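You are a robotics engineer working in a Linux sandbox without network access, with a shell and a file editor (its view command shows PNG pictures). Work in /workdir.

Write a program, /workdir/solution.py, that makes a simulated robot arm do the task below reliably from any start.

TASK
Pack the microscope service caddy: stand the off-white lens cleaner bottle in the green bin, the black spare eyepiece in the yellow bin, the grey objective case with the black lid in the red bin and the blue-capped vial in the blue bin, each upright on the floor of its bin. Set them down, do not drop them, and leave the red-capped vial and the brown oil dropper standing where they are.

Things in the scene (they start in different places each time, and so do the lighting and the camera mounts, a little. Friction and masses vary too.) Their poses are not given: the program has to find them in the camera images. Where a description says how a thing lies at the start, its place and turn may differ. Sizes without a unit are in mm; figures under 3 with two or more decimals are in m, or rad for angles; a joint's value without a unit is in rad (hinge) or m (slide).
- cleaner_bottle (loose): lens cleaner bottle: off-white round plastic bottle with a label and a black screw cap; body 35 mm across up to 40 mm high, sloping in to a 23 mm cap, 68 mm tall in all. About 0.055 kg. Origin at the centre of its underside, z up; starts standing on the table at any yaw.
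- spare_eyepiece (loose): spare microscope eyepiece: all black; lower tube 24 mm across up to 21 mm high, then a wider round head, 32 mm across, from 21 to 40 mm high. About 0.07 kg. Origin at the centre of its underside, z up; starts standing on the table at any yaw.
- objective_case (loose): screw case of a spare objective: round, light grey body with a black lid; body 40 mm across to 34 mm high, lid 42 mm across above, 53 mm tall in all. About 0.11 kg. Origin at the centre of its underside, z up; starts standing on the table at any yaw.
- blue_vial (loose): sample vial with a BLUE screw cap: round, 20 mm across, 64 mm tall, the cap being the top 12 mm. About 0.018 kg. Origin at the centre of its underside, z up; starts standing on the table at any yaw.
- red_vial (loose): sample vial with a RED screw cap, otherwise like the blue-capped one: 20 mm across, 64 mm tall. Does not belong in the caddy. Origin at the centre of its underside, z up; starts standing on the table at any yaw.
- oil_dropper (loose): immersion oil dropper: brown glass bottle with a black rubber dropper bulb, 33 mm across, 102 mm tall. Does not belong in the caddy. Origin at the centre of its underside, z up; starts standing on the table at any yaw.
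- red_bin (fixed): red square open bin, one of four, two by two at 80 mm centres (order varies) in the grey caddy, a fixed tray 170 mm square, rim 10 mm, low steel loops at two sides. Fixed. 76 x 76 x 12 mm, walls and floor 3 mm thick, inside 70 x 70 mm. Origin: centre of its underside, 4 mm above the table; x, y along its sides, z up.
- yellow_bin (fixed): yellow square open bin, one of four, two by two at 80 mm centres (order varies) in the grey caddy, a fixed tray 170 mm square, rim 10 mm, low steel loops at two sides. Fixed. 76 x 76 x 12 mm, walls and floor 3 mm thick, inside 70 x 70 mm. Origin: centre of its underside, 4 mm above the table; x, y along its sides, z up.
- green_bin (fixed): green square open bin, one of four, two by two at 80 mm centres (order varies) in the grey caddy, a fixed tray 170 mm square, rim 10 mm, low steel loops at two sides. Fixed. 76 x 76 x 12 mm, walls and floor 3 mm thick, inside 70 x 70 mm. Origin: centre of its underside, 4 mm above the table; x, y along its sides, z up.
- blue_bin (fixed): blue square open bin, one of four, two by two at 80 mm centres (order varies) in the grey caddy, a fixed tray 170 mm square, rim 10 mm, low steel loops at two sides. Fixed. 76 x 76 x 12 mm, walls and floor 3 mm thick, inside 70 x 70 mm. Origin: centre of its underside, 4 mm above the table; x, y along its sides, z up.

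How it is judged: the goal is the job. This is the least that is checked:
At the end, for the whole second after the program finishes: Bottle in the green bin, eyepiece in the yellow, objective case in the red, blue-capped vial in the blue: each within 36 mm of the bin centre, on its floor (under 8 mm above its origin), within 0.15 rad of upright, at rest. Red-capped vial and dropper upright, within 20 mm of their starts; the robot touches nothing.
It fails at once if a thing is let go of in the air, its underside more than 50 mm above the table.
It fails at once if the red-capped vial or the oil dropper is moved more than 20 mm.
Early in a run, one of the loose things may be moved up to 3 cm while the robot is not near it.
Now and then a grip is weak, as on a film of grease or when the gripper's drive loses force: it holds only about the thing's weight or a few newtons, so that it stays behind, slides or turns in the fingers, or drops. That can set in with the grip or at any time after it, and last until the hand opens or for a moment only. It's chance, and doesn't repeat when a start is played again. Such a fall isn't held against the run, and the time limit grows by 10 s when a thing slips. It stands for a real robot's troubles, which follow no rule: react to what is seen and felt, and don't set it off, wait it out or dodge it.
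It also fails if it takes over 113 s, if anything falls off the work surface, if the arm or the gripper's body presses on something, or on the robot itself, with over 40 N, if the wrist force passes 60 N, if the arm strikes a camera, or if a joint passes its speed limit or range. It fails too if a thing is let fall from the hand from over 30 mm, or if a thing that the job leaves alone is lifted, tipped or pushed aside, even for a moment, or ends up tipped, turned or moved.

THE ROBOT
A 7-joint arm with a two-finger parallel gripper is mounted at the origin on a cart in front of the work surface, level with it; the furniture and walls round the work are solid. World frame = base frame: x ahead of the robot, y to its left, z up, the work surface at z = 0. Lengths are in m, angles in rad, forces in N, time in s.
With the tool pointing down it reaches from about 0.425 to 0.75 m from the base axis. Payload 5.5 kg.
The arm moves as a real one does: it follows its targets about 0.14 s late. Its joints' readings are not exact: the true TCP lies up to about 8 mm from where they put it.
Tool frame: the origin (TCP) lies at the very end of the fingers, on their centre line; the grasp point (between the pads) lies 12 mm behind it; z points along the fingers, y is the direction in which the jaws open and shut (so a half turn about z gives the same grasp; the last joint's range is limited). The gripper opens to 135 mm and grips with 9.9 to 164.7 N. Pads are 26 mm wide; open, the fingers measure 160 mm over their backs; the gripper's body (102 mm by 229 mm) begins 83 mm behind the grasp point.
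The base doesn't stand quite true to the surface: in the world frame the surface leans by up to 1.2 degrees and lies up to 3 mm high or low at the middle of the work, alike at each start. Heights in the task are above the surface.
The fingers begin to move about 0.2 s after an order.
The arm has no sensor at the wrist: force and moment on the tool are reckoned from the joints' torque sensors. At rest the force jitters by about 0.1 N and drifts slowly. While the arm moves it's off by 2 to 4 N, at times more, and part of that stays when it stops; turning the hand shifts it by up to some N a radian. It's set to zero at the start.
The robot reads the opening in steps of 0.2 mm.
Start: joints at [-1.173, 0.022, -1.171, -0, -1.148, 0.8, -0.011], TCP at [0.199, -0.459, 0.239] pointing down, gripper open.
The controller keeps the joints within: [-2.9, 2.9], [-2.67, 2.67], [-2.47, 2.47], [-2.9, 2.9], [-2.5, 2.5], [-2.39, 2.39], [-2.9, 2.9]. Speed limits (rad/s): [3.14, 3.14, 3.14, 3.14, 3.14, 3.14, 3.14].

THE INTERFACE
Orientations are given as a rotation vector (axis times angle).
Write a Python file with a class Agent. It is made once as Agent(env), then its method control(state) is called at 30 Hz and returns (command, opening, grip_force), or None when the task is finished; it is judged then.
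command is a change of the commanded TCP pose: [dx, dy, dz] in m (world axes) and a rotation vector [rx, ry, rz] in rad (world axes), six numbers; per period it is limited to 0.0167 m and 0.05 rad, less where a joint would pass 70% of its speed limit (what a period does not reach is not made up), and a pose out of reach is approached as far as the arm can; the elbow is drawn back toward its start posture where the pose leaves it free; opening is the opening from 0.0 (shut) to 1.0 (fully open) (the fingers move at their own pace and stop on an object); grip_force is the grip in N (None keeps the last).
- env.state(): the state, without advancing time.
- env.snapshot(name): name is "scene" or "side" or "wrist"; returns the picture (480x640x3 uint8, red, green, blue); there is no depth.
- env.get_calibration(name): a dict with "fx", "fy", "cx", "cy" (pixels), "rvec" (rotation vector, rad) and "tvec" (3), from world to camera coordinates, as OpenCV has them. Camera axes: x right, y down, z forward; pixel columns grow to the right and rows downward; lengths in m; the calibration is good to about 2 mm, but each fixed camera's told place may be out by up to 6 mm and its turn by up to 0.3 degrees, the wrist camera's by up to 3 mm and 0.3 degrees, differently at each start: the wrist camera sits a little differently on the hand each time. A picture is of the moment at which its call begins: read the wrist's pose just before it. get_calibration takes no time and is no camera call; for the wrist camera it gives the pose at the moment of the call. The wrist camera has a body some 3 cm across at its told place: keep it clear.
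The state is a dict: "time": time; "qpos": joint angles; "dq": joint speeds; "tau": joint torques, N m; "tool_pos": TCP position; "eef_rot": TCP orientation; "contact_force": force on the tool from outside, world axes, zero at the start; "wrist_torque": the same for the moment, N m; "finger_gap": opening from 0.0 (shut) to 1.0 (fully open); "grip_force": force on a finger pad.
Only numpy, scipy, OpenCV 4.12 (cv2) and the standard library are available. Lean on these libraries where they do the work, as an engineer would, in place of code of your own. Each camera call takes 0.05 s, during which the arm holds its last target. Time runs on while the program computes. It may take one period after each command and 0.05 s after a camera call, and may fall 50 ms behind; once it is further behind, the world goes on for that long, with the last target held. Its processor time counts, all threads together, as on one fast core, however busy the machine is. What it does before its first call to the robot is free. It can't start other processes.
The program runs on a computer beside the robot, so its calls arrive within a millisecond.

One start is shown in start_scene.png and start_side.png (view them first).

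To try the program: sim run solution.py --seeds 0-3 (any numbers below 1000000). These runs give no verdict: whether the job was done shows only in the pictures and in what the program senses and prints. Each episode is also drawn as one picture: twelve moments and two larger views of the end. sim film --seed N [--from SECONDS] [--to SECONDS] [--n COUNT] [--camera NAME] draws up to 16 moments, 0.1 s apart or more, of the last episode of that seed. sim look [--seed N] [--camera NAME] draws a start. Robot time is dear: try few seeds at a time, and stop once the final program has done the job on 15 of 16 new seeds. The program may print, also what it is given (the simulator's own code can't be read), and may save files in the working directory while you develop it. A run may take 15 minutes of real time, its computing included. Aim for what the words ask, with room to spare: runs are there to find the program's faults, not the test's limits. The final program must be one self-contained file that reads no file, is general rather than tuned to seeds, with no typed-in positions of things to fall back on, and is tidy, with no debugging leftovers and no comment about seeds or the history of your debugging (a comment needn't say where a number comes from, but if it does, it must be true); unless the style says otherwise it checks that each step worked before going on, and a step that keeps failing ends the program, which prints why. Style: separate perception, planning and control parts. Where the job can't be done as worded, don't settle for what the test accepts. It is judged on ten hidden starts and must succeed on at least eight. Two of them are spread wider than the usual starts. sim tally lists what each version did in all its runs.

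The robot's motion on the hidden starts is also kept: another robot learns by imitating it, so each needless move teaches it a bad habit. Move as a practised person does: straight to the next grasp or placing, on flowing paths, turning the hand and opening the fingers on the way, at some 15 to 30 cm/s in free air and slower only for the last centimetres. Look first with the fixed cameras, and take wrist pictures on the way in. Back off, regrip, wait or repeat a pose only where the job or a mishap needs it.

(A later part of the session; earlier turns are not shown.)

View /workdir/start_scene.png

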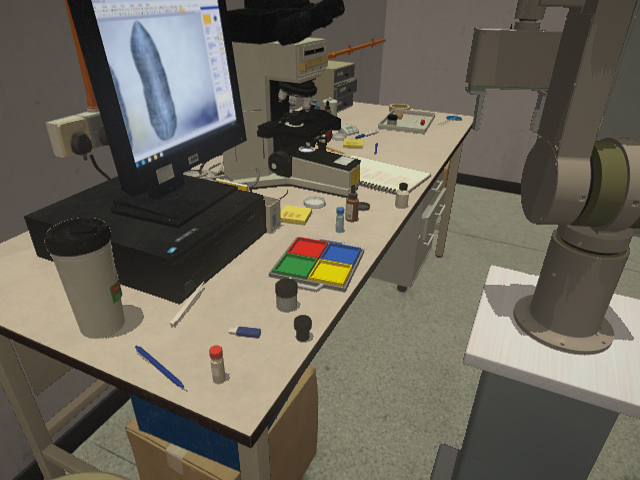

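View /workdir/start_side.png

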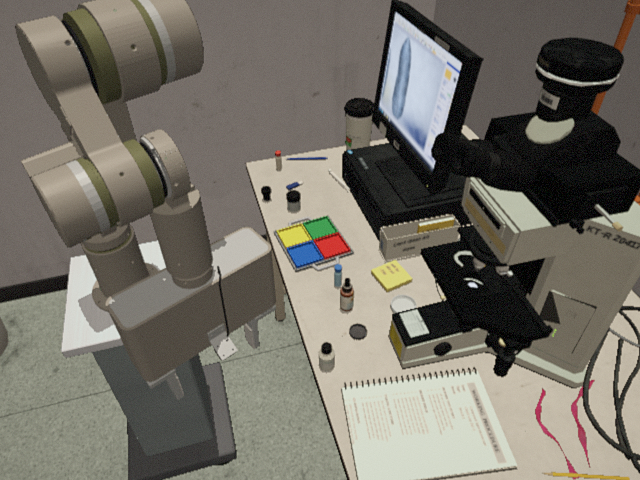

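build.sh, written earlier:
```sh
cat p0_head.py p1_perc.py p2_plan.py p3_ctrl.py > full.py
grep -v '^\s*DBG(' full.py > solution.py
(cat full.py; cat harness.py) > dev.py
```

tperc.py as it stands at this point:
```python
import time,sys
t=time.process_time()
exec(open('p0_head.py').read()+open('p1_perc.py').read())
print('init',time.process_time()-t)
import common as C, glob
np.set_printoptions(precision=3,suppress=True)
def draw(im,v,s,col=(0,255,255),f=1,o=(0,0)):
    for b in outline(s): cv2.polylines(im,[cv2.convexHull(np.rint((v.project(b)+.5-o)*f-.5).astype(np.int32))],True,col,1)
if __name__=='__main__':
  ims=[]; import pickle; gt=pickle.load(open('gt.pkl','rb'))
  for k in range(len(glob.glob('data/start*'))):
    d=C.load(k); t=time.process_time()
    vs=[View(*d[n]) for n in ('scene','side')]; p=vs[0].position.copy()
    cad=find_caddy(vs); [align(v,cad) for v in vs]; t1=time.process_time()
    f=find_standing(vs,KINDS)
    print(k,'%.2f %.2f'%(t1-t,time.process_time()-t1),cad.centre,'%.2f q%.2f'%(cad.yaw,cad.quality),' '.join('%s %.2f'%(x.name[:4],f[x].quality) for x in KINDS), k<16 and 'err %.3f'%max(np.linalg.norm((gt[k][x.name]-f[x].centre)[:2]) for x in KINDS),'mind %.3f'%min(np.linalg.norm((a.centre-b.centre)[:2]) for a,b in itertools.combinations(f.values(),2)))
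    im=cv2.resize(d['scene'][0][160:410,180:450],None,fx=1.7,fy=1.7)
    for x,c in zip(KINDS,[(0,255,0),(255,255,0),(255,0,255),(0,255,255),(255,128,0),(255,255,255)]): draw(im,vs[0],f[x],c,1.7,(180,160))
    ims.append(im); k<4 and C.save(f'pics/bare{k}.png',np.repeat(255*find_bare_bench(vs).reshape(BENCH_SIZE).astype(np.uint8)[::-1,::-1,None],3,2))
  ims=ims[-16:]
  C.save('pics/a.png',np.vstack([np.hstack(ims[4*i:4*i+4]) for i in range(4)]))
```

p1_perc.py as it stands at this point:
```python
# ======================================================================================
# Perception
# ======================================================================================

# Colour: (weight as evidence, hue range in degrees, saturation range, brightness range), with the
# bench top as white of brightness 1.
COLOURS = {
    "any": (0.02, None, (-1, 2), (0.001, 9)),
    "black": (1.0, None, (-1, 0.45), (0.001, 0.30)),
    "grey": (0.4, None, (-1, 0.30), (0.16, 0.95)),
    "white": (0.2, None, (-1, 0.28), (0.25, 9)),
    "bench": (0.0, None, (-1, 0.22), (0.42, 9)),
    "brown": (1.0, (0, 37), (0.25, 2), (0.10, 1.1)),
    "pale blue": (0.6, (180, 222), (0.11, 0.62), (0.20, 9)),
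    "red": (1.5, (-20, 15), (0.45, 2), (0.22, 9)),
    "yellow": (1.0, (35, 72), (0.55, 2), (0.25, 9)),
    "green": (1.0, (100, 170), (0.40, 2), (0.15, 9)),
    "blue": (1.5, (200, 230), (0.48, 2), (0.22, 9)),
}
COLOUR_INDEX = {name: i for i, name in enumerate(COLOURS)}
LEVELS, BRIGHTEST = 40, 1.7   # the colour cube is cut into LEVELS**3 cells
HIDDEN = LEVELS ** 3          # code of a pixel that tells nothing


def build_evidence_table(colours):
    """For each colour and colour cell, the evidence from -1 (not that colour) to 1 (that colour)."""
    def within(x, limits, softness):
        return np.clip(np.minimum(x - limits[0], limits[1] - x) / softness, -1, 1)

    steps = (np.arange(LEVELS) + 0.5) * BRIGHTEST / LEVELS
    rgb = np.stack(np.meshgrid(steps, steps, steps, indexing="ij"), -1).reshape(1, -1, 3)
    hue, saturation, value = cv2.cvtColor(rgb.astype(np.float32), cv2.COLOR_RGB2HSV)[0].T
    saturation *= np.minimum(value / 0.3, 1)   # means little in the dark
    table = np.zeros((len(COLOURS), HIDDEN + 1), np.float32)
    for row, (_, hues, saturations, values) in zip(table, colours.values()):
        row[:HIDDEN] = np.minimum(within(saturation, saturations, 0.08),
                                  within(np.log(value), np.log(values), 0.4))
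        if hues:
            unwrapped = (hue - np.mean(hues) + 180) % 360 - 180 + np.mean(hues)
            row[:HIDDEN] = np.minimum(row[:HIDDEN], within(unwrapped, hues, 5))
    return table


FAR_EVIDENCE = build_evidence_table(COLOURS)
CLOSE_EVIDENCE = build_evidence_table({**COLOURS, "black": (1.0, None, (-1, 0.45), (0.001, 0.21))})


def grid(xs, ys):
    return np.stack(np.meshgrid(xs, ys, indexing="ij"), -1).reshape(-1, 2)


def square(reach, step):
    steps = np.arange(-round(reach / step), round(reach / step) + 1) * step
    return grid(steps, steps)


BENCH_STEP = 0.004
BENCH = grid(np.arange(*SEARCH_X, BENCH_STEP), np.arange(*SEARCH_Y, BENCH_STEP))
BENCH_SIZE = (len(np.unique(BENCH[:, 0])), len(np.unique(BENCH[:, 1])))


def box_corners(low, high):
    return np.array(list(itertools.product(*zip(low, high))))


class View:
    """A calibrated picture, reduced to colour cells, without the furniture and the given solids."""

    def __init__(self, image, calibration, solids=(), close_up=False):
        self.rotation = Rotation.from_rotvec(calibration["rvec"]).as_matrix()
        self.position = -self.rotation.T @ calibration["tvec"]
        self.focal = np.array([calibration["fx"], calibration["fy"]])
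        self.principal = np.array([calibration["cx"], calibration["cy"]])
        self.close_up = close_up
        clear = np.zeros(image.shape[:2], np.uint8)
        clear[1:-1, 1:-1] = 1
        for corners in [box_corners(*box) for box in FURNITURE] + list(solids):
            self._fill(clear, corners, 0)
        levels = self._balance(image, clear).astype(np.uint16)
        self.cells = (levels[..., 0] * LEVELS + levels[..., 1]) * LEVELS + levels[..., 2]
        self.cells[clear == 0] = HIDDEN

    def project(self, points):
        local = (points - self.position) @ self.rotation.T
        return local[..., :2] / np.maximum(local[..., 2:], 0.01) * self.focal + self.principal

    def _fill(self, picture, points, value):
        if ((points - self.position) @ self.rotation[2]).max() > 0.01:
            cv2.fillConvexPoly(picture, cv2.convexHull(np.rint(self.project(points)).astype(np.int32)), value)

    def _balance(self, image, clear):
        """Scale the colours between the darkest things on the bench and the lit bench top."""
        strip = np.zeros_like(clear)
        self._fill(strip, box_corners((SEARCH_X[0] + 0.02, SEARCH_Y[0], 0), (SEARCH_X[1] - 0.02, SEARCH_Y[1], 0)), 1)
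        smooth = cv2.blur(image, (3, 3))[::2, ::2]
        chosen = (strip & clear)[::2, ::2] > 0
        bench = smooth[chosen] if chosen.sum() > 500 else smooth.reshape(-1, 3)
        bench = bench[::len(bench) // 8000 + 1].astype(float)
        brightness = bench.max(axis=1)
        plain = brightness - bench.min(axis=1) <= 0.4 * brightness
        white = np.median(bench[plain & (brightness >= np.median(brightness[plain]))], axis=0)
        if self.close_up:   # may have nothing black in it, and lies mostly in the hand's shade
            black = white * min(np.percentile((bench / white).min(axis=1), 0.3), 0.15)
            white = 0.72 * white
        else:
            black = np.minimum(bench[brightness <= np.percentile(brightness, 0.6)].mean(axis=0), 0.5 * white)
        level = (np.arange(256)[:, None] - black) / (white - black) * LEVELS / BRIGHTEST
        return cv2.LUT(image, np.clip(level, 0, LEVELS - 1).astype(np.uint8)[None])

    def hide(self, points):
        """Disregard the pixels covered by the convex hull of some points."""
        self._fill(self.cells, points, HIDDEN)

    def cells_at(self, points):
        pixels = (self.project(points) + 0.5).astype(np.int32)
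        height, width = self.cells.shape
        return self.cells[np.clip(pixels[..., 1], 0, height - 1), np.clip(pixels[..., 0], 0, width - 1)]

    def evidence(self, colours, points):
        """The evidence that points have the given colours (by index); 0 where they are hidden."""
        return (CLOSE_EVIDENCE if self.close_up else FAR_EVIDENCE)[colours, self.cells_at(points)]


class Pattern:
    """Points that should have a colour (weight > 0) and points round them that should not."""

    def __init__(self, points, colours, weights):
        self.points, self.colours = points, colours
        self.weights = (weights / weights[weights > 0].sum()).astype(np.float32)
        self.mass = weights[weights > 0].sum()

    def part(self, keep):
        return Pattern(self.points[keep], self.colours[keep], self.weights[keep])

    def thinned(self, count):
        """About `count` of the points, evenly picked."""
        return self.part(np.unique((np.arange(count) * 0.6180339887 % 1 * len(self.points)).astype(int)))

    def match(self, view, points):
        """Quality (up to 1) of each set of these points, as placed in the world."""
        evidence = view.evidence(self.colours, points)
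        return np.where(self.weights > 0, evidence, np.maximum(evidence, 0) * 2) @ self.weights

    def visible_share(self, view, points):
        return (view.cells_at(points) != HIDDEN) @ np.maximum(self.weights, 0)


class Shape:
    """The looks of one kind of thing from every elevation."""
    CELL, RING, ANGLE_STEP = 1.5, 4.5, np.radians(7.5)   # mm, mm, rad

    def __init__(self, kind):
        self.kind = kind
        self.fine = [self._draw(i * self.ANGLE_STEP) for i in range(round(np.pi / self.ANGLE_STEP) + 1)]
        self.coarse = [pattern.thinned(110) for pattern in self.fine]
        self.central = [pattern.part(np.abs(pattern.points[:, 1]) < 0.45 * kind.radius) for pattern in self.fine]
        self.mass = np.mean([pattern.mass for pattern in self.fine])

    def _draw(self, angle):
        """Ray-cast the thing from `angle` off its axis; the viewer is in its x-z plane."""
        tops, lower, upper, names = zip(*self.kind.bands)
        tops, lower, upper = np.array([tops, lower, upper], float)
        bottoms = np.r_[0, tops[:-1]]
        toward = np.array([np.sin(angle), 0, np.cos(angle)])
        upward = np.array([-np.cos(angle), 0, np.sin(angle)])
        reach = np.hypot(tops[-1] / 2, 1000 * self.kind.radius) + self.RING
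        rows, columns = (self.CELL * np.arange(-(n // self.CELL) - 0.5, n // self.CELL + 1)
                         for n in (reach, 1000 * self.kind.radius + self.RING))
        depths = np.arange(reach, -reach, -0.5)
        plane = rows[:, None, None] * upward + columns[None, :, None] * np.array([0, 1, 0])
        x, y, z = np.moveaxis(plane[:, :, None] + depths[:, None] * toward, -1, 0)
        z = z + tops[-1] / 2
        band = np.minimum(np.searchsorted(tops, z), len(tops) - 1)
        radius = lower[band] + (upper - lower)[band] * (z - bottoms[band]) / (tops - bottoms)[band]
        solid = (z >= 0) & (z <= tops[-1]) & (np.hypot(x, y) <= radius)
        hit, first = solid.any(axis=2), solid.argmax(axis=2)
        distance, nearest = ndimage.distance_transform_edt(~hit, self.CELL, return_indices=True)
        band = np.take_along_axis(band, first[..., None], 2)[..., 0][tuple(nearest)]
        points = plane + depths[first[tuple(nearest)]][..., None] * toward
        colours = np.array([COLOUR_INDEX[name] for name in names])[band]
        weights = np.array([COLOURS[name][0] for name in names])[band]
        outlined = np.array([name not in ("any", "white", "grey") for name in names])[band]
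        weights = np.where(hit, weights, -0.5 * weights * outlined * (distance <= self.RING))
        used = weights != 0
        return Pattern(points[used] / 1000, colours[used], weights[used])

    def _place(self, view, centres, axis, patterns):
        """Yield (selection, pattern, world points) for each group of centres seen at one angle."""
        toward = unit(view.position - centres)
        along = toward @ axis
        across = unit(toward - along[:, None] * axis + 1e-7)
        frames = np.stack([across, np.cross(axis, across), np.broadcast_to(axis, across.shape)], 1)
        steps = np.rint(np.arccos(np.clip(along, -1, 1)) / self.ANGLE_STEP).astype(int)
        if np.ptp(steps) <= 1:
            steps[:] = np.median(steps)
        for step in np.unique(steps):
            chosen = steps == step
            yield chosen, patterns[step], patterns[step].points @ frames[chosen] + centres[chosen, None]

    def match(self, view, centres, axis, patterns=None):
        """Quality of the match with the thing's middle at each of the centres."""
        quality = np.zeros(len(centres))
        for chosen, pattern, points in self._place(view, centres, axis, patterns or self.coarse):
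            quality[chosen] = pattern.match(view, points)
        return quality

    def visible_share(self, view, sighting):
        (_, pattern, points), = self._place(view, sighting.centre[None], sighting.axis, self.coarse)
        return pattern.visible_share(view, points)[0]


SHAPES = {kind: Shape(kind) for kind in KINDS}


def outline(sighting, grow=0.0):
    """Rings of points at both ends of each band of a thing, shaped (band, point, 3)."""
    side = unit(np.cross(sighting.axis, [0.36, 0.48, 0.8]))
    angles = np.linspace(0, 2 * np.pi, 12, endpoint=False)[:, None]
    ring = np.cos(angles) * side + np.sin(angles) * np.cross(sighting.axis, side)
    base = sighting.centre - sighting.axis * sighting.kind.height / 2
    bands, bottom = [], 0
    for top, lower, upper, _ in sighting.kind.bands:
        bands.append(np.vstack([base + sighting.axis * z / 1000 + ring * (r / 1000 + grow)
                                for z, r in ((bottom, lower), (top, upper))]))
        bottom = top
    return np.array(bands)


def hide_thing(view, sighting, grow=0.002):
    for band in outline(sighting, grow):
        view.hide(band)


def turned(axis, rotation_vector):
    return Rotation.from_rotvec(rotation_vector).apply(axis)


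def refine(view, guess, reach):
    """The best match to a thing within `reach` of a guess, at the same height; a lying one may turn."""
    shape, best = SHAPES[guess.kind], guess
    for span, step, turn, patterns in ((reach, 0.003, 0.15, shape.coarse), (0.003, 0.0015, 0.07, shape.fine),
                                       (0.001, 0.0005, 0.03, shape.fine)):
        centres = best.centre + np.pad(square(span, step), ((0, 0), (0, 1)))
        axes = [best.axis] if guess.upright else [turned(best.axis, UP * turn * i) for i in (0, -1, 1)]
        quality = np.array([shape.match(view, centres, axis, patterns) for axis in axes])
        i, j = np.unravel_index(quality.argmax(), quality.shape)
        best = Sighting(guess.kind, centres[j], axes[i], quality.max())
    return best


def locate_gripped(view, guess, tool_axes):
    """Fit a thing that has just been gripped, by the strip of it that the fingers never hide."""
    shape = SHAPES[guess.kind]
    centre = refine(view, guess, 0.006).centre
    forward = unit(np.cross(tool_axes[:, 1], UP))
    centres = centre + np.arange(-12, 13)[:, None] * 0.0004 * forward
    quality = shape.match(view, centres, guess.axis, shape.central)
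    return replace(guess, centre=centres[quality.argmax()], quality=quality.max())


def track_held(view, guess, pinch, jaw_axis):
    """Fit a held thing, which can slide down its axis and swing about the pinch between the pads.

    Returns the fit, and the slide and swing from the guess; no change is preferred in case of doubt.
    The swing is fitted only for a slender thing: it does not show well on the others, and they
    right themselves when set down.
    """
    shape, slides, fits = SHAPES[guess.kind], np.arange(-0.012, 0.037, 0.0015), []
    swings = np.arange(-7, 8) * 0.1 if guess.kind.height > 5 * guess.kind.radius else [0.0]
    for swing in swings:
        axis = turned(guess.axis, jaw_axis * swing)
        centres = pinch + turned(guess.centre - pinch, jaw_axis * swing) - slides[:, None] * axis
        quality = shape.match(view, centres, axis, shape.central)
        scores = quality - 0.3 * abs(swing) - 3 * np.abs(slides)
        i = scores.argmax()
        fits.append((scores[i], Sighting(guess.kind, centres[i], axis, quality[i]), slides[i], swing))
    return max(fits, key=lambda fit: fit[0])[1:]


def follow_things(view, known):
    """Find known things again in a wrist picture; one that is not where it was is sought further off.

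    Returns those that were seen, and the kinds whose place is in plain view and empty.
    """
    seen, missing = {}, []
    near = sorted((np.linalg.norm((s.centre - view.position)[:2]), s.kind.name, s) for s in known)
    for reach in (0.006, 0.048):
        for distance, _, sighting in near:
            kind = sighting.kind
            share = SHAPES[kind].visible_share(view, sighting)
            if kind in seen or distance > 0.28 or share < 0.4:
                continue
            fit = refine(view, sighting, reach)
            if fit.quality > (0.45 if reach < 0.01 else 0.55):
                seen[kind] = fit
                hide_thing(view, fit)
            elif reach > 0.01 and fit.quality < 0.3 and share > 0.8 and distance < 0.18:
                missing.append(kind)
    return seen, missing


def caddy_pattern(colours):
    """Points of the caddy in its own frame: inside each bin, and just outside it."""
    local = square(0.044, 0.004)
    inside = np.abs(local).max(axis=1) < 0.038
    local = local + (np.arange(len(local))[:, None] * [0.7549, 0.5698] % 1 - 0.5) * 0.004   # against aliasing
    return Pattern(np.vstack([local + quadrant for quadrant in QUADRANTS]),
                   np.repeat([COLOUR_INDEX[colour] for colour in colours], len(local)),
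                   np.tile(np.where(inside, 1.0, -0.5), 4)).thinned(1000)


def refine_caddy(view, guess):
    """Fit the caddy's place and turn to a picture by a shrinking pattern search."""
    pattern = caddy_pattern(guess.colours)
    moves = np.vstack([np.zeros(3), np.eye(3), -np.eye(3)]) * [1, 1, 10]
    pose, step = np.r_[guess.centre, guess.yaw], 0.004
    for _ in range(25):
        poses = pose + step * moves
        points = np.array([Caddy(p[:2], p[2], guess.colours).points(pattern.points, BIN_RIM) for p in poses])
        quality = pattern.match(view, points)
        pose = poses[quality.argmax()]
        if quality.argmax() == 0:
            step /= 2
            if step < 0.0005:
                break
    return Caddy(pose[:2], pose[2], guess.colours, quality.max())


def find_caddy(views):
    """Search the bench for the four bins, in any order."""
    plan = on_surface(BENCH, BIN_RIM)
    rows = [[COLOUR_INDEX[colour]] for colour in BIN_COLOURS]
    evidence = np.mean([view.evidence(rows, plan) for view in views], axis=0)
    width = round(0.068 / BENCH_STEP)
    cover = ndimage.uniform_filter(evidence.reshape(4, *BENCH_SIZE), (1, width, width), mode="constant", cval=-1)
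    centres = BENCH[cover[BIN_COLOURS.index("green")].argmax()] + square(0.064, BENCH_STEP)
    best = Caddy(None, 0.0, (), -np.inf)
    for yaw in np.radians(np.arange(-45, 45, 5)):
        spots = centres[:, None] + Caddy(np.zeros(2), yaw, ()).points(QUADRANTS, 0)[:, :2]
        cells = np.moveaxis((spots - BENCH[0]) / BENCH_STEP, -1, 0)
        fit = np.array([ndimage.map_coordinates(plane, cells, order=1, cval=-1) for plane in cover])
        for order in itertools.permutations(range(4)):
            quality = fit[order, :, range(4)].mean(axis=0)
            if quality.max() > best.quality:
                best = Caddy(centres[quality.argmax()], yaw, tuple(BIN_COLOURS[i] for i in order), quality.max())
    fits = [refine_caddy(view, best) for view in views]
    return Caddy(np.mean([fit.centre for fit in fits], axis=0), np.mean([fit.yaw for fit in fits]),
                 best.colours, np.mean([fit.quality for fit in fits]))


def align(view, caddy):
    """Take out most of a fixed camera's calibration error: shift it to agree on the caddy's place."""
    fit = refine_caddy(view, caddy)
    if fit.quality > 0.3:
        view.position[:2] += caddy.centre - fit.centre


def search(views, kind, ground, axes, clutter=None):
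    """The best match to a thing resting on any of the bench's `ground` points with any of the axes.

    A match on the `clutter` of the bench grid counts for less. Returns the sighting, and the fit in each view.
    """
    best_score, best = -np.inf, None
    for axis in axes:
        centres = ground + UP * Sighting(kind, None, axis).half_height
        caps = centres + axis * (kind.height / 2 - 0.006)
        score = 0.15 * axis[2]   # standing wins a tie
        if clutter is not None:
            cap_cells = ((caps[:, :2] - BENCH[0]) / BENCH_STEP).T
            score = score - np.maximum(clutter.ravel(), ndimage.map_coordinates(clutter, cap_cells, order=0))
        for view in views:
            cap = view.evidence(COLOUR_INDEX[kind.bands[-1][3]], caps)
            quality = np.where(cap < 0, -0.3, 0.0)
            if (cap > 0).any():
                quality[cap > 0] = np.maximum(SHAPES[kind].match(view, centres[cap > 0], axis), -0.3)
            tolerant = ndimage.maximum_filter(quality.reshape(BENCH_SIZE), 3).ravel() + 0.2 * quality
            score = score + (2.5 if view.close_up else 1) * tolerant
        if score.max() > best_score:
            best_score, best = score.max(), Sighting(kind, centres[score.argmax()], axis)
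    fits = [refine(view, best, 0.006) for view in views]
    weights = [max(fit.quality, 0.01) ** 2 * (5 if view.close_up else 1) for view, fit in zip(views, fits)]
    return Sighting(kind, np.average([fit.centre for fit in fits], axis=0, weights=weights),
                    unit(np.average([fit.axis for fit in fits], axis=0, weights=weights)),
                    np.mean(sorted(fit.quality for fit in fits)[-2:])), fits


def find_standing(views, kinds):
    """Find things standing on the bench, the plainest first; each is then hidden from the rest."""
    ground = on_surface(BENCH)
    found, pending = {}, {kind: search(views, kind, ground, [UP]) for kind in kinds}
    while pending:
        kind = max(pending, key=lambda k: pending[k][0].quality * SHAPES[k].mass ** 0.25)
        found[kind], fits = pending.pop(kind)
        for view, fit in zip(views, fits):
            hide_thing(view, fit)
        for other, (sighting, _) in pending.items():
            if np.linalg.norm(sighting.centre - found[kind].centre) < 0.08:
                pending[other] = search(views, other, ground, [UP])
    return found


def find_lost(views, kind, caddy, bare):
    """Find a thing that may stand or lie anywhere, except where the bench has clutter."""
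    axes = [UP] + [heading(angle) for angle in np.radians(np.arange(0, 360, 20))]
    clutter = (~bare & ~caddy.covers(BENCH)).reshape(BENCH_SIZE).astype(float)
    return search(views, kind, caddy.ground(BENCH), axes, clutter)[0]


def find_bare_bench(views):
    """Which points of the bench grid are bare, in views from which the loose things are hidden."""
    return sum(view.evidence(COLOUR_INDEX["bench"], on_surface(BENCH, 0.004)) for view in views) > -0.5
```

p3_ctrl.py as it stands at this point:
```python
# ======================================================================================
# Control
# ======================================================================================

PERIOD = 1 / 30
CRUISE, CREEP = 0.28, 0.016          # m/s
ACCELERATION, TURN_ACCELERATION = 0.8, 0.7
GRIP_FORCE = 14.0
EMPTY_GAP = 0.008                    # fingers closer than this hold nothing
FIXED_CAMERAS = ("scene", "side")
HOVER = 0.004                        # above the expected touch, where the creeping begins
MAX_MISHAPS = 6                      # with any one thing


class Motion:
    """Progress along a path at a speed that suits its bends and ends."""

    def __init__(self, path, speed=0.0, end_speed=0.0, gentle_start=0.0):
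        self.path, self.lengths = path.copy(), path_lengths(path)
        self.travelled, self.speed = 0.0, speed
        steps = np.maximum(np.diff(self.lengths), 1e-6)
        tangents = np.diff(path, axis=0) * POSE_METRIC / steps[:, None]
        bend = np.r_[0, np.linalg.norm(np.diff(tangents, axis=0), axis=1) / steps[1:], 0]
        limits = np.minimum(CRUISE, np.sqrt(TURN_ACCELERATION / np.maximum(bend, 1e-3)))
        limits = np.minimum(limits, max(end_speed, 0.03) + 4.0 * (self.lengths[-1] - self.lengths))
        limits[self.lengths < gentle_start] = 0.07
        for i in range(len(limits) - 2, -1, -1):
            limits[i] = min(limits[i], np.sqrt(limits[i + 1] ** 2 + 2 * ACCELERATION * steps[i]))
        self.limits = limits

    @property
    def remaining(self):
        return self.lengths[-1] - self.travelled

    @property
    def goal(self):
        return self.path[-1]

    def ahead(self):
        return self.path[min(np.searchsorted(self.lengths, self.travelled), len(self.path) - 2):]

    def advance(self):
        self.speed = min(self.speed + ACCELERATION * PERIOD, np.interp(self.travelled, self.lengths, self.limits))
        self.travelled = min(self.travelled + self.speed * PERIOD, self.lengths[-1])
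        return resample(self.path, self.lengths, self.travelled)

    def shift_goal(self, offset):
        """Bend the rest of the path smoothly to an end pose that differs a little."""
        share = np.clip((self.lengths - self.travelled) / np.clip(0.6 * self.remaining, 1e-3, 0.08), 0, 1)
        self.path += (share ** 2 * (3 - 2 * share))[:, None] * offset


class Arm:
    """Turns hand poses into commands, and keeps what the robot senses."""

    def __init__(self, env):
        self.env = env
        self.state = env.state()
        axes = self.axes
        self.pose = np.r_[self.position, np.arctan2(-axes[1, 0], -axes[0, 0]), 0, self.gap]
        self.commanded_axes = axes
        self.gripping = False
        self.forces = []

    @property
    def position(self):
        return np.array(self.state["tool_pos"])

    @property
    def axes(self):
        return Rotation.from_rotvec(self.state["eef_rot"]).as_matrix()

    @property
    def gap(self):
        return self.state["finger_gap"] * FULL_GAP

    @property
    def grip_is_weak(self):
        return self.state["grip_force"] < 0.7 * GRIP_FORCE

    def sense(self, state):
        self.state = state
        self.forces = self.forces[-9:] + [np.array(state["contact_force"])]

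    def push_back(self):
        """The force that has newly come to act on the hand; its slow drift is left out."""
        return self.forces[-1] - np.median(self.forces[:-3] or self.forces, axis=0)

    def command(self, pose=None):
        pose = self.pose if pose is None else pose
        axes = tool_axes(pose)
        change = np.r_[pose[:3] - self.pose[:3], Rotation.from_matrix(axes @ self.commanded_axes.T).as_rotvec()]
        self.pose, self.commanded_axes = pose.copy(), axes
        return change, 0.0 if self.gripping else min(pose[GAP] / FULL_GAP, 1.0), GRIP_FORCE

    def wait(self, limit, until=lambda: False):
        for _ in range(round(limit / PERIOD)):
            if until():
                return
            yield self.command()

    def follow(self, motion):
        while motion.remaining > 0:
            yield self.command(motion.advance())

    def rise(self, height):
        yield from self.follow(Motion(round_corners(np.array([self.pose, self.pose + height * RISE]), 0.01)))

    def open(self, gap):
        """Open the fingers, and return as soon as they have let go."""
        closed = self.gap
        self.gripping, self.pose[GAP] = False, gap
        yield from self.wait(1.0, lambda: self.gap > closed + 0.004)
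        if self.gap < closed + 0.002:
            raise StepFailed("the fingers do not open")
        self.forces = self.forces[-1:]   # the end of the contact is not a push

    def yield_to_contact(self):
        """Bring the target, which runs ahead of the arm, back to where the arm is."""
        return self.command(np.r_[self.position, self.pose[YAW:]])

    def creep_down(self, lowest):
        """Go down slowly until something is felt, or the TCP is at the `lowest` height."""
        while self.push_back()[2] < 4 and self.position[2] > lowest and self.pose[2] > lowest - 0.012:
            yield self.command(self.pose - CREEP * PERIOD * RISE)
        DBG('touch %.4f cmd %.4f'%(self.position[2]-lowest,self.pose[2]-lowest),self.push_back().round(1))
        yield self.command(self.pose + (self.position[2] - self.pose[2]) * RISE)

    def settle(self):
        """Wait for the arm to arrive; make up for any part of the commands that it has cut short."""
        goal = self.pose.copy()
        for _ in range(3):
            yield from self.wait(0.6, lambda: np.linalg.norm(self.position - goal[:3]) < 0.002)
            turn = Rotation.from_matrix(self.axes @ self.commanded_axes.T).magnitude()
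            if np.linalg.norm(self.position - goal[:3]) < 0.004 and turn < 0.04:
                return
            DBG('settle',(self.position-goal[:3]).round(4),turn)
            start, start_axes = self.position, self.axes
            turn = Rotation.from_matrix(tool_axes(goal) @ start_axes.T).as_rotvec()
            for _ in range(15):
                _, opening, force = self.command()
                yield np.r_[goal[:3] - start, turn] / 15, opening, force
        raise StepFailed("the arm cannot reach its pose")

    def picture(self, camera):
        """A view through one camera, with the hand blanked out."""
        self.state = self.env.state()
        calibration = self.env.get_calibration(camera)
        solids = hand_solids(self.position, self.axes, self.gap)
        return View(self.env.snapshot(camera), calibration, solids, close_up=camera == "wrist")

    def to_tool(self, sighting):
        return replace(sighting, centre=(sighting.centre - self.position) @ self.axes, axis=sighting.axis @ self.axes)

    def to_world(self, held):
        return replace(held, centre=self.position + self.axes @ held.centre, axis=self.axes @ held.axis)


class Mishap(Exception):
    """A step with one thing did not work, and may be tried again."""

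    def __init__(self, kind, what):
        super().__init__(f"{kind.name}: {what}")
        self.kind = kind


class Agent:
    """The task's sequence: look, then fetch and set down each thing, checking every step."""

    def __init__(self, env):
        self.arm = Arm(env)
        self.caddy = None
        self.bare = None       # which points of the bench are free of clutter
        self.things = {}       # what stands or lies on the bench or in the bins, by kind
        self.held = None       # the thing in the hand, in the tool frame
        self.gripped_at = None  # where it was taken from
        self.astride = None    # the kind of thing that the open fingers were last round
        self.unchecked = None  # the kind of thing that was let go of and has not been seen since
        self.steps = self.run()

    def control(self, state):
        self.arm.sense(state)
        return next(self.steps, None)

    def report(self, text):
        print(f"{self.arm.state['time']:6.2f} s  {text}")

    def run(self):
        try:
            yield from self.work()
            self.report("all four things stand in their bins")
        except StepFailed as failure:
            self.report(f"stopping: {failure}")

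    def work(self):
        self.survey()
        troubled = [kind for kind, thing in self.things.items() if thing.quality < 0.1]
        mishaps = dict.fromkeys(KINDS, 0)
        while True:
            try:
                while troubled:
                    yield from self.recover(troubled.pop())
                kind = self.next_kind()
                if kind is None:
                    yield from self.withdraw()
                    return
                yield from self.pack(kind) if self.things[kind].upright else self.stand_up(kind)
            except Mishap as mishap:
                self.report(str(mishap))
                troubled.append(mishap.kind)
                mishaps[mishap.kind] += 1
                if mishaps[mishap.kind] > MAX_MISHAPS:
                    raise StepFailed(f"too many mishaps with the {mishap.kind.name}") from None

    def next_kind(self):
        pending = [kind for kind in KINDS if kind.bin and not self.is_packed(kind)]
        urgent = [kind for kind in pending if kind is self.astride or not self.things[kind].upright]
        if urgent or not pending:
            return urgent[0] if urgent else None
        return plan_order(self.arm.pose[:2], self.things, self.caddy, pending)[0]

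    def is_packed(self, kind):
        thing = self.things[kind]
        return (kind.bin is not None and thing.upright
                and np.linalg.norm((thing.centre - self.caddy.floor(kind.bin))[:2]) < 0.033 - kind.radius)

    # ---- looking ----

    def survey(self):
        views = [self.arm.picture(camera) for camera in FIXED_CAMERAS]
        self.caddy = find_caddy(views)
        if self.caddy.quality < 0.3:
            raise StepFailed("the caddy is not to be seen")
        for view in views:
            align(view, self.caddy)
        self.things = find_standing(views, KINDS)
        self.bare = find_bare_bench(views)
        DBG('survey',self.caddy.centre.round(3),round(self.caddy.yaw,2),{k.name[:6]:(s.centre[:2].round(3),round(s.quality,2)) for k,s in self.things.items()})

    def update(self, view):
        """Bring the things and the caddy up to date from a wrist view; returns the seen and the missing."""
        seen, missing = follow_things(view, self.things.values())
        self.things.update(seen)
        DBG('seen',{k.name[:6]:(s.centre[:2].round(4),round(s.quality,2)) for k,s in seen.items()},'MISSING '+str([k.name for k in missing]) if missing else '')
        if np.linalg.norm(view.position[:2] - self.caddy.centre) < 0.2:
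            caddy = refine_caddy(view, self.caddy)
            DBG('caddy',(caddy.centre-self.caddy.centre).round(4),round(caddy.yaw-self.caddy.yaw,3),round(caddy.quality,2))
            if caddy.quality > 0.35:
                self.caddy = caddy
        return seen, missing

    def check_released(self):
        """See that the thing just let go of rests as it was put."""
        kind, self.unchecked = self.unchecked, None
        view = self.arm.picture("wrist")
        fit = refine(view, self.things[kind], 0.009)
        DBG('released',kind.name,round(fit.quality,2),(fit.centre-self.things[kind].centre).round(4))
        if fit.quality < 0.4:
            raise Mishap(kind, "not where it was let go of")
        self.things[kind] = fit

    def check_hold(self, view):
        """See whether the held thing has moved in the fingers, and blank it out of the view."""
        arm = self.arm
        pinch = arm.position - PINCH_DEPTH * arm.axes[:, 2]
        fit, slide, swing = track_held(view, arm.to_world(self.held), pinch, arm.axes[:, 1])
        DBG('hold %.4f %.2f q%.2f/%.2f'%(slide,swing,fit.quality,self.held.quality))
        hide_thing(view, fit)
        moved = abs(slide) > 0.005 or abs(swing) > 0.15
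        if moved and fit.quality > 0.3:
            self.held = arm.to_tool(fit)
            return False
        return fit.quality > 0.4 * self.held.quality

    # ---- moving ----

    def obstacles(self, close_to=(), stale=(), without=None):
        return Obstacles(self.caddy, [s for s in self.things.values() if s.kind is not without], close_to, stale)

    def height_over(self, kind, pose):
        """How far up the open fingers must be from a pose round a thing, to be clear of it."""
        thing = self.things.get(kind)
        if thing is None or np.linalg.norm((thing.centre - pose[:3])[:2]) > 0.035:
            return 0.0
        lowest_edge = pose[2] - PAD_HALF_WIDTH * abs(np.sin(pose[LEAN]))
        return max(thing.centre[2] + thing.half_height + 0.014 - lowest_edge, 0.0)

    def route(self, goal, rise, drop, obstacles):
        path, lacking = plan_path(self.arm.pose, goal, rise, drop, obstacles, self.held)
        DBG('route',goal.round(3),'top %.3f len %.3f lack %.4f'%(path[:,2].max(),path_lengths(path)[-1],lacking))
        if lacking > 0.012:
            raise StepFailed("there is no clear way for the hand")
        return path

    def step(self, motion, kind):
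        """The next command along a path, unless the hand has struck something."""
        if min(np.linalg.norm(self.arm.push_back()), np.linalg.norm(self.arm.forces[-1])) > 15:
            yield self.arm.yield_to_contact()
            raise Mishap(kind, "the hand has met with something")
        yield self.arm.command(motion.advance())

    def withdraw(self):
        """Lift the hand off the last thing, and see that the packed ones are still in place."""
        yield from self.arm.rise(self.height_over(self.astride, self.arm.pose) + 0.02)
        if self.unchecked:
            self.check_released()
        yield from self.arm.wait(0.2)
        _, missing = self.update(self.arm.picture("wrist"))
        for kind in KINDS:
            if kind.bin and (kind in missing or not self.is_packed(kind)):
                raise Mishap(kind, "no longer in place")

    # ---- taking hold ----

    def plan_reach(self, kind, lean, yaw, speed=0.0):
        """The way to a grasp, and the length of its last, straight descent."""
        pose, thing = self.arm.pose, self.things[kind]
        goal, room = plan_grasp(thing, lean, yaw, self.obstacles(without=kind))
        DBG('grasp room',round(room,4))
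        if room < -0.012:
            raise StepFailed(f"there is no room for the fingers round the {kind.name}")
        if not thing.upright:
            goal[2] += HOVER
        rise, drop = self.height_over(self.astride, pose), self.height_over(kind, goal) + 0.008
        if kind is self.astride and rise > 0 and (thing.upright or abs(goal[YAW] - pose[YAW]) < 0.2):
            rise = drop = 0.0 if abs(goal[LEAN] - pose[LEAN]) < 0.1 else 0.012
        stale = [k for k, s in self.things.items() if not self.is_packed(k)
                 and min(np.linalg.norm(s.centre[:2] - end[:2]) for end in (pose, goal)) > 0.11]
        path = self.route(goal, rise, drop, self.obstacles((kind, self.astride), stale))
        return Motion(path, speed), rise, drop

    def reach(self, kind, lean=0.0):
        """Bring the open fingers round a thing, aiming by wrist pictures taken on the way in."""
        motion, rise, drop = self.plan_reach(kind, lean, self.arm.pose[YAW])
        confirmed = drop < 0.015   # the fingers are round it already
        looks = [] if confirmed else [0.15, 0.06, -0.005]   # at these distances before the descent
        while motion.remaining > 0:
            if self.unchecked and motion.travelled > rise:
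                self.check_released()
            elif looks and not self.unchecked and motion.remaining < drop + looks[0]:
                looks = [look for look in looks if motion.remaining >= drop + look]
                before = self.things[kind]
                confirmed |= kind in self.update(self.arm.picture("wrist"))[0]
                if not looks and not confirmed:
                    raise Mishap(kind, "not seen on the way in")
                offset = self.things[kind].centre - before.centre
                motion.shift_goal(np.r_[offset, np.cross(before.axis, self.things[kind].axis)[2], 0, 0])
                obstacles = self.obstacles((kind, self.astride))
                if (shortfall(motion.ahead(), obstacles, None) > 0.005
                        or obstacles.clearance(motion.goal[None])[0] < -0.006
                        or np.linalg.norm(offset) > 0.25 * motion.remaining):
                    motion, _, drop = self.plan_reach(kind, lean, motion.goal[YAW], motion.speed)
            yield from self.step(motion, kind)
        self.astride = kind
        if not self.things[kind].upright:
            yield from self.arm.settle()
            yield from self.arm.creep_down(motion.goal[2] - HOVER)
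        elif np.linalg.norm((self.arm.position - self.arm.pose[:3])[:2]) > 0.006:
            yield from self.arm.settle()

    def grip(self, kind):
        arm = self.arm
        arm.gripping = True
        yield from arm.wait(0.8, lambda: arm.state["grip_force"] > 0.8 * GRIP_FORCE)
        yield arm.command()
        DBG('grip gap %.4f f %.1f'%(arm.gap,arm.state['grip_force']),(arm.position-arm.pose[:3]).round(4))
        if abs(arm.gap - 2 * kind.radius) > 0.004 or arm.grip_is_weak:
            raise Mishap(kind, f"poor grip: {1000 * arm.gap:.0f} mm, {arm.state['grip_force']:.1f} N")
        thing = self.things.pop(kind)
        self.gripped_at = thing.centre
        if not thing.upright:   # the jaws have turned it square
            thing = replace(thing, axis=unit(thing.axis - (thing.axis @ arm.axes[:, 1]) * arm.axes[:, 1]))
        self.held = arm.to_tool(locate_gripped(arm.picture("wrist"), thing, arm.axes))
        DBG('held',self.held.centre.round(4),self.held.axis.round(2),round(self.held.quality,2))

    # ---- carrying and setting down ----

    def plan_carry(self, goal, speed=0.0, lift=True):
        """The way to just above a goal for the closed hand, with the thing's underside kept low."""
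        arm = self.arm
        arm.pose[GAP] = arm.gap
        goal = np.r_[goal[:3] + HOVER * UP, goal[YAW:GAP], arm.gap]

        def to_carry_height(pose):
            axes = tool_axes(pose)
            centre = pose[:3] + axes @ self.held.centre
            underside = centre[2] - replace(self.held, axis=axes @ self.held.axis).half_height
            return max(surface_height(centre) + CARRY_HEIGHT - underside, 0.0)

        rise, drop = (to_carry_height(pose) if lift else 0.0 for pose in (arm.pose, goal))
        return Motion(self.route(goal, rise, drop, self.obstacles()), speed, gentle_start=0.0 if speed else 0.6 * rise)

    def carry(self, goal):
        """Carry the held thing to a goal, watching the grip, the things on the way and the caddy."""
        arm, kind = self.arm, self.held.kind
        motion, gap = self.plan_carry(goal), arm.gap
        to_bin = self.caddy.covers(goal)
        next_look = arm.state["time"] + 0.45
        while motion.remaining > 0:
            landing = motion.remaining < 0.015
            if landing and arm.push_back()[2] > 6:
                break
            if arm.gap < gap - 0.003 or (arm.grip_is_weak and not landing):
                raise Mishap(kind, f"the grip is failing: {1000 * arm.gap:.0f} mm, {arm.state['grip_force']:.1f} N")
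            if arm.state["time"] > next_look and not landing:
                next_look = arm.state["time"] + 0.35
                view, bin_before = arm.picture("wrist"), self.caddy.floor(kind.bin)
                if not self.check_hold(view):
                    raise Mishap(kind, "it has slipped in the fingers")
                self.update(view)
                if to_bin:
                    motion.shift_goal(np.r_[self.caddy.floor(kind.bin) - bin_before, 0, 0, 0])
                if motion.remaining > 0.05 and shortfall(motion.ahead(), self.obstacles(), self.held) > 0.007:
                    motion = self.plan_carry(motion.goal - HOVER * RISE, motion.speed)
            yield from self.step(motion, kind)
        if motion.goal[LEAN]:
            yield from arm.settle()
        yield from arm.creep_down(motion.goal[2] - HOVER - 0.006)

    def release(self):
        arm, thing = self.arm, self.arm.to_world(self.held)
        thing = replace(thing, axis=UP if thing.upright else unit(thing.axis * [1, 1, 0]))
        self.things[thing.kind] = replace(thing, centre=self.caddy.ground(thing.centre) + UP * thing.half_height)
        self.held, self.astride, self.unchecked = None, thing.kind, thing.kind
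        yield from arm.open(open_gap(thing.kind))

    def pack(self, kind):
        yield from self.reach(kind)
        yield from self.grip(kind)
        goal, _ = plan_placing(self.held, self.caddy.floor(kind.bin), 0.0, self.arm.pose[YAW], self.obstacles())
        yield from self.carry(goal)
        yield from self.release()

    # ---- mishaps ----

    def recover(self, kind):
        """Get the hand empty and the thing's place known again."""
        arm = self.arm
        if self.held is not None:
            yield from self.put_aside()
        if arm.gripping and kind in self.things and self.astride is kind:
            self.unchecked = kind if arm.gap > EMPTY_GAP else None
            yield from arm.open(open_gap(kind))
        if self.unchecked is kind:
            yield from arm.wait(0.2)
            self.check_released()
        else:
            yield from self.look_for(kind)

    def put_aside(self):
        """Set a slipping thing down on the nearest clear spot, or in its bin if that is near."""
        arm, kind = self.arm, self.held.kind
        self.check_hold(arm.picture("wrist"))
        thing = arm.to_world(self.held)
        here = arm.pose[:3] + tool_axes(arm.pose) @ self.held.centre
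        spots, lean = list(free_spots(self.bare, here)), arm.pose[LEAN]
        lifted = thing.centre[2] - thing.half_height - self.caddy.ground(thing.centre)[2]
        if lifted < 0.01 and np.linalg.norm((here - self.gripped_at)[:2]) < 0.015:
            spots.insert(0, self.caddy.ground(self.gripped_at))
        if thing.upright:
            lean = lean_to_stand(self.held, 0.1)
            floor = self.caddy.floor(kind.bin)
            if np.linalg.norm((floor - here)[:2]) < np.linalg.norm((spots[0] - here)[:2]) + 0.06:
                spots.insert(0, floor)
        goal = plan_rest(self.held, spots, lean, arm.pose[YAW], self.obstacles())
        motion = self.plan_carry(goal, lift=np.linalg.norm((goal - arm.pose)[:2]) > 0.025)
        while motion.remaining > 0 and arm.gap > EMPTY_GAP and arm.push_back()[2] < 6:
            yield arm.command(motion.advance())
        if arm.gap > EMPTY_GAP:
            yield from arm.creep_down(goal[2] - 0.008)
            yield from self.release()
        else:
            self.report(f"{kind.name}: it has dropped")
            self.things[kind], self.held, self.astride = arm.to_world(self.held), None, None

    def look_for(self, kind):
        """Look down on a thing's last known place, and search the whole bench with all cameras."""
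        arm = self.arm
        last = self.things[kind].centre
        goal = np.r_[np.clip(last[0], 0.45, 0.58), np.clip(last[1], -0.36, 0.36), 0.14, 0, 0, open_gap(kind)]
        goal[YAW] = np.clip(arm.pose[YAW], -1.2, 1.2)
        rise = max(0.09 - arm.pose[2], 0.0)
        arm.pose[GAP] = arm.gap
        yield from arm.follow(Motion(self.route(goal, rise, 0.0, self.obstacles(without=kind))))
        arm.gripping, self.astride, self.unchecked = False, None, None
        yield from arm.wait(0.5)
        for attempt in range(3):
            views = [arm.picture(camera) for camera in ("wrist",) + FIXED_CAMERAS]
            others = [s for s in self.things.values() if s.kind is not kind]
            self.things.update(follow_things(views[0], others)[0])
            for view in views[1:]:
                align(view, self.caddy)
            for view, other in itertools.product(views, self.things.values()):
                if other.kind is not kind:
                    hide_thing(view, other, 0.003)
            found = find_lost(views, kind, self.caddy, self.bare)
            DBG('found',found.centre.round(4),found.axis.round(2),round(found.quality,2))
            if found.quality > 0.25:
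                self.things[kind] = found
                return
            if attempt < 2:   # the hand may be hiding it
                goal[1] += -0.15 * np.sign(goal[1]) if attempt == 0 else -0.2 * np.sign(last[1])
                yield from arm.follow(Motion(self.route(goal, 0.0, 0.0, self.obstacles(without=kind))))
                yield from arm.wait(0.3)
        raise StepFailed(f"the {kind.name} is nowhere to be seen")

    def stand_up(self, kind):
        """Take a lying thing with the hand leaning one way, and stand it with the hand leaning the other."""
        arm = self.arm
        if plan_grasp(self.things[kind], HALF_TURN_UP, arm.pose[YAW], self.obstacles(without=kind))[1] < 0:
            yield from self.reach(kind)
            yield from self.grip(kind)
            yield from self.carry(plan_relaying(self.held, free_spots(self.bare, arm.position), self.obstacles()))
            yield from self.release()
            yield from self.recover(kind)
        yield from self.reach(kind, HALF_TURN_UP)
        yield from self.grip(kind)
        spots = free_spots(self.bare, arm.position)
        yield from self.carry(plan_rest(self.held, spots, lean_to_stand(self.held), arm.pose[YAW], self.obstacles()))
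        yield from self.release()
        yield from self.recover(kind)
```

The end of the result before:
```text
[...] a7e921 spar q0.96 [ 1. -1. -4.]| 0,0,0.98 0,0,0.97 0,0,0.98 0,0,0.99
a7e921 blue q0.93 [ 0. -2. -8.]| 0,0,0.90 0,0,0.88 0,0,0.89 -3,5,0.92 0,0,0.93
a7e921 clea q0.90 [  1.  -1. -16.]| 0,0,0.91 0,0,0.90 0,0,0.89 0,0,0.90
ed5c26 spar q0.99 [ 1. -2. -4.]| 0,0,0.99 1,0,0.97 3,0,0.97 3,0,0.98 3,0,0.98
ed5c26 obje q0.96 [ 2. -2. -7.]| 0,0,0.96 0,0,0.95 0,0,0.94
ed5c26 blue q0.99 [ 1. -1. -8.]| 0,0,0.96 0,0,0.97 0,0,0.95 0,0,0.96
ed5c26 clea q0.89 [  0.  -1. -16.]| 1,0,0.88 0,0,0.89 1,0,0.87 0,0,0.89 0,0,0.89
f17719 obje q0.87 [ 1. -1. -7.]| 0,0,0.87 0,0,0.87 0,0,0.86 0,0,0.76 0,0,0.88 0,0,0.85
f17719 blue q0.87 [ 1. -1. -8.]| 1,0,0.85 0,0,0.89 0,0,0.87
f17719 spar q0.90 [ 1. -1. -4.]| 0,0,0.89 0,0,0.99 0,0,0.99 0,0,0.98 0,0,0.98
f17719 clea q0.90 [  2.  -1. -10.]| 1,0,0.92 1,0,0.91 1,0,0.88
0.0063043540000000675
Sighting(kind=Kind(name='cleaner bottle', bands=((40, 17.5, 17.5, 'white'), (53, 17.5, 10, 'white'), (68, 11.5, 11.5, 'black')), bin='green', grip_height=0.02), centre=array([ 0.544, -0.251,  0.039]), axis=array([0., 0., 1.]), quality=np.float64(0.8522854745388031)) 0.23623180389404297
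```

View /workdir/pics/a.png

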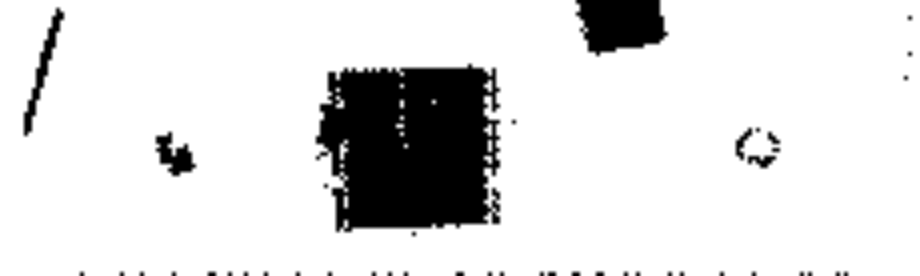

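```bash
cd /workdir; python3 - <<'E'
s=open('p1_perc.py').read()
s=s.replace("(-1, 0.22), (0.42, 9)","(-1, 0.22), (0.48, 9)")
s=s.replace('''    return sum(view.evidence(COLOUR_INDEX["bench"], on_surface(BENCH, 0.004)) for view in views) > -0.5''','''    evidence = sum(view.evidence(COLOUR_INDEX["bench"], on_surface(BENCH, 0.004)) for view in views)
    clutter = (evidence < -0.3).reshape(BENCH_SIZE).astype(np.uint8)
    return cv2.morphologyEx(clutter, cv2.MORPH_CLOSE, np.ones((9, 9))).ravel() == 0''')
open('p1_perc.py','w').write(s)
s=open('p3_ctrl.py').read()
s=s.replace("abs(slide) > 0.005","abs(slide) > 0.0055")
open('p3_ctrl.py','w').write(s)
E
sh build.sh; mkdir old2; mv runs/* old2; sim run dev.py --seeds 1-4 | tee out.txt; grep -h -E 'released|MISSING' runs/*.txt | cut -c1-200
```

```text
seed 1: ran (39.53 s, 1.3 s of it while the program computed)
  peaks (forces smoothed over 0.04 s; joint_speed as a share of its limit): {'wrist_N': 18.93, 'joint_speed': 0.23}
  printed:
     19.73 s  blue vial: the grip is failing: 19 mm, 2.3 N
     27.08 s  spare eyepiece: no longer in place
     29.25 s  spare eyepiece: no longer in place
     31.04 s  spare eyepiece: no longer in place
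     32.80 s  spare eyepiece: no longer in place
     34.58 s  spare eyepiece: no longer in place
     36.37 s  spare eyepiece: no longer in place
     38.13 s  spare eyepiece: no longer in place
     38.13 s  stopping: too many mishaps with the spare eyepiece
    log 272533
seed 2: ran (23.82 s, 0.39 s of it while the program computed)
  peaks (forces smoothed over 0.04 s; joint_speed as a share of its limit): {'wrist_N': 25.0, 'joint_speed': 0.37}
  printed:
     22.48 s  all four things stand in their bins
    log 85a556
seed 3: ran (26.27 s, 0.17 s of it while the program computed)
  peaks (forces smoothed over 0.04 s; joint_speed as a share of its limit): {'wrist_N': 27.24, 'joint_speed': 0.33}
  printed:
     18.78 s  cleaner bottle: the grip is failing: 34 mm, 6.3 N
     24.92 s  all four things stand in their bins
    log ed5c26
seed 4: ran (29.66 s, 0.17 s of it while the program computed)
  peaks (forces smoothed over 0.04 s; joint_speed as a share of its limit): {'wrist_N': 24.57, 'joint_speed': 0.2}
  printed:
     28.23 s  all four things stand in their bins
    log 0297c9
seed 1 drawn, picture: /workdir/pics/film_33_1.png
seed 2 drawn, picture: /workdir/pics/film_33_2.png
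seed 3 drawn, picture: /workdir/pics/film_33_3.png
seed 4 drawn, picture: /workdir/pics/film_33_4.png
4 run
  1.73 seen {'blue v': (([ 0.4122, -0.236 ]), (0.71))} MISSING ['cleaner bottle']
  5.71 released blue vial 0.58 [-0.0005 -0.001   0.    ]
  6.69 seen {'red vi': (([0.4509, 0.2396]), (0.82))} MISSING ['objective case']
  7.04 seen {'red vi': (([0.4499, 0.2401]), (0.85))} MISSING ['objective case']
 12.18 released objective case 0.66 [ 0.0005 -0.0005  0.    ]
 12.86 seen {} MISSING ['objective case']
 14.43 seen {} MISSING ['objective case']
 17.69 released cleaner bottle 0.78 [0.001 0.    0.   ]
 18.64 seen {'red vi': (([0.4509, 0.2401]), (0.82))} MISSING ['spare eyepiece']
 24.12 released spare eyepiece 0.45 [-0.0015  0.0015  0.    ]
 27.98 released blue vial 0.49 [ 0.001  -0.0015  0.    ]
  1.16 seen {} MISSING ['objective case']
  1.54 seen {} MISSING ['objective case', 'spare eyepiece']
  1.86 seen {'object': (([ 0.4656, -0.246 ]), (0.58))} MISSING ['spare eyepiece']
  3.29 seen {} MISSING ['spare eyepiece']
  6.34 released objective case 0.82 [0.001  0.0005 0.    ]
  6.42 seen {'object': (([0.5593, 0.0612]), (0.8))} MISSING ['cleaner bottle']
  6.67 seen {'object': (([0.5593, 0.0612]), (0.8))} MISSING ['cleaner bottle']
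  7.03 seen {'cleane': (([0.4671, 0.1415]), (0.82))} MISSING ['oil dropper']
  8.69 seen {} MISSING ['oil dropper']
  9.81 seen {} MISSING ['objective case']
 11.56 released cleaner bottle 0.8 [-0.0005  0.0005  0.    ]
 11.74 seen {'cleane': (([ 0.5738, -0.0172]), (0.79))} MISSING ['objective case']
 12.12 seen {} MISSING ['cleaner bottle', 'objective case']
 12.47 seen {'spare ': (([ 0.545 , -0.2113]), (0.65))} MISSING ['cleaner bottle']
 14.78 seen {} MISSING ['objective case']
 16.78 released spare eyepiece 0.91 [0. 0. 0.]
 17.77 seen {'spare ': (([0.4809, 0.0463]), (0.58))} MISSING ['oil dropper', 'blue vial']
 21.52 released blue vial 0.79 [ 0.001  -0.0025  0.    ]
 23.38 seen {} MISSING ['oil dropper']
 23.77 seen {'object': (([0.5643, 0.0632]), (0.74))} MISSING ['oil dropper', 'spare eyepiece']
 24.15 seen {'cleane': (([ 0.5783, -0.0157]), (0.72))} MISSING ['spare eyepiece']
 24.53 seen {} MISSING ['spare eyepiece']
 24.92 seen {} MISSING ['spare eyepiece']
 26.83 released blue vial 0.53 [-0.002   0.0015  0.    ]
 27.08 seen {'blue v': (([ 0.495, -0.031]), (0.53))} MISSING ['spare eyepiece']
 29.25 seen {'blue v': (([ 0.4955, -0.032 ]), (0.55)), 'object': (([0.5643, 0.0637]), (0.75)), 'cleane': (([ 0.5788, -0.0142]), (0.67))} MISSING ['spare eyepiece']
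 31.04 seen {'blue v': (([ 0.4955, -0.032 ]), (0.55)), 'object': (([0.5653, 0.0632]), (0.68)), 'cleane': (([ 0.5783, -0.0147]), (0.7))} MISSING ['spare eyepiece']
 32.80 seen {'blue v': (([ 0.4955, -0.032 ]), (0.55)), 'object': (([0.5648, 0.0627]), (0.72)), 'cleane': (([ 0.5788, -0.0147]), (0.7))} MISSING ['spare eyepiece']
 34.58 seen {'blue v': (([ 0.4955, -0.0315]), (0.55)), 'object': (([0.5648, 0.0627]), (0.74)), 'cleane': (([ 0.5793, -0.0157]), (0.72))} MISSING ['spare eyepiece']
 36.37 seen {'blue v': (([ 0.4955, -0.0315]), (0.55)), 'object': (([0.5648, 0.0622]), (0.72)), 'cleane': (([ 0.5793, -0.0147]), (0.72))} MISSING ['spare eyepiece']
 38.13 seen {'blue v': (([ 0.495, -0.032]), (0.55)), 'object': (([0.5648, 0.0622]), (0.67)), 'cleane': (([ 0.5788, -0.0147]), (0.69))} MISSING ['spare eyepiece']
  7.42 released spare eyepiece 0.92 [0.     0.0005 0.    ]
 12.32 released blue vial 0.56 [ 0.0015 -0.002   0.    ]
 17.61 released cleaner bottle 0.83 [0. 0. 0.]
 22.23 released objective case 0.8 [0.0005 0.     0.    ]
  6.37 released spare eyepiece 0.98 [-0.0005  0.0005  0.    ]
 10.78 released objective case 0.92 [0. 0. 0.]
 16.37 released blue vial 0.58 [ 0.     -0.0005  0.    ]
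 20.40 released cleaner bottle 0.77 [0.0015 0.001  0.    ]
 24.67 released cleaner bottle 0.84 [ 0.     -0.0005  0.    ]
```

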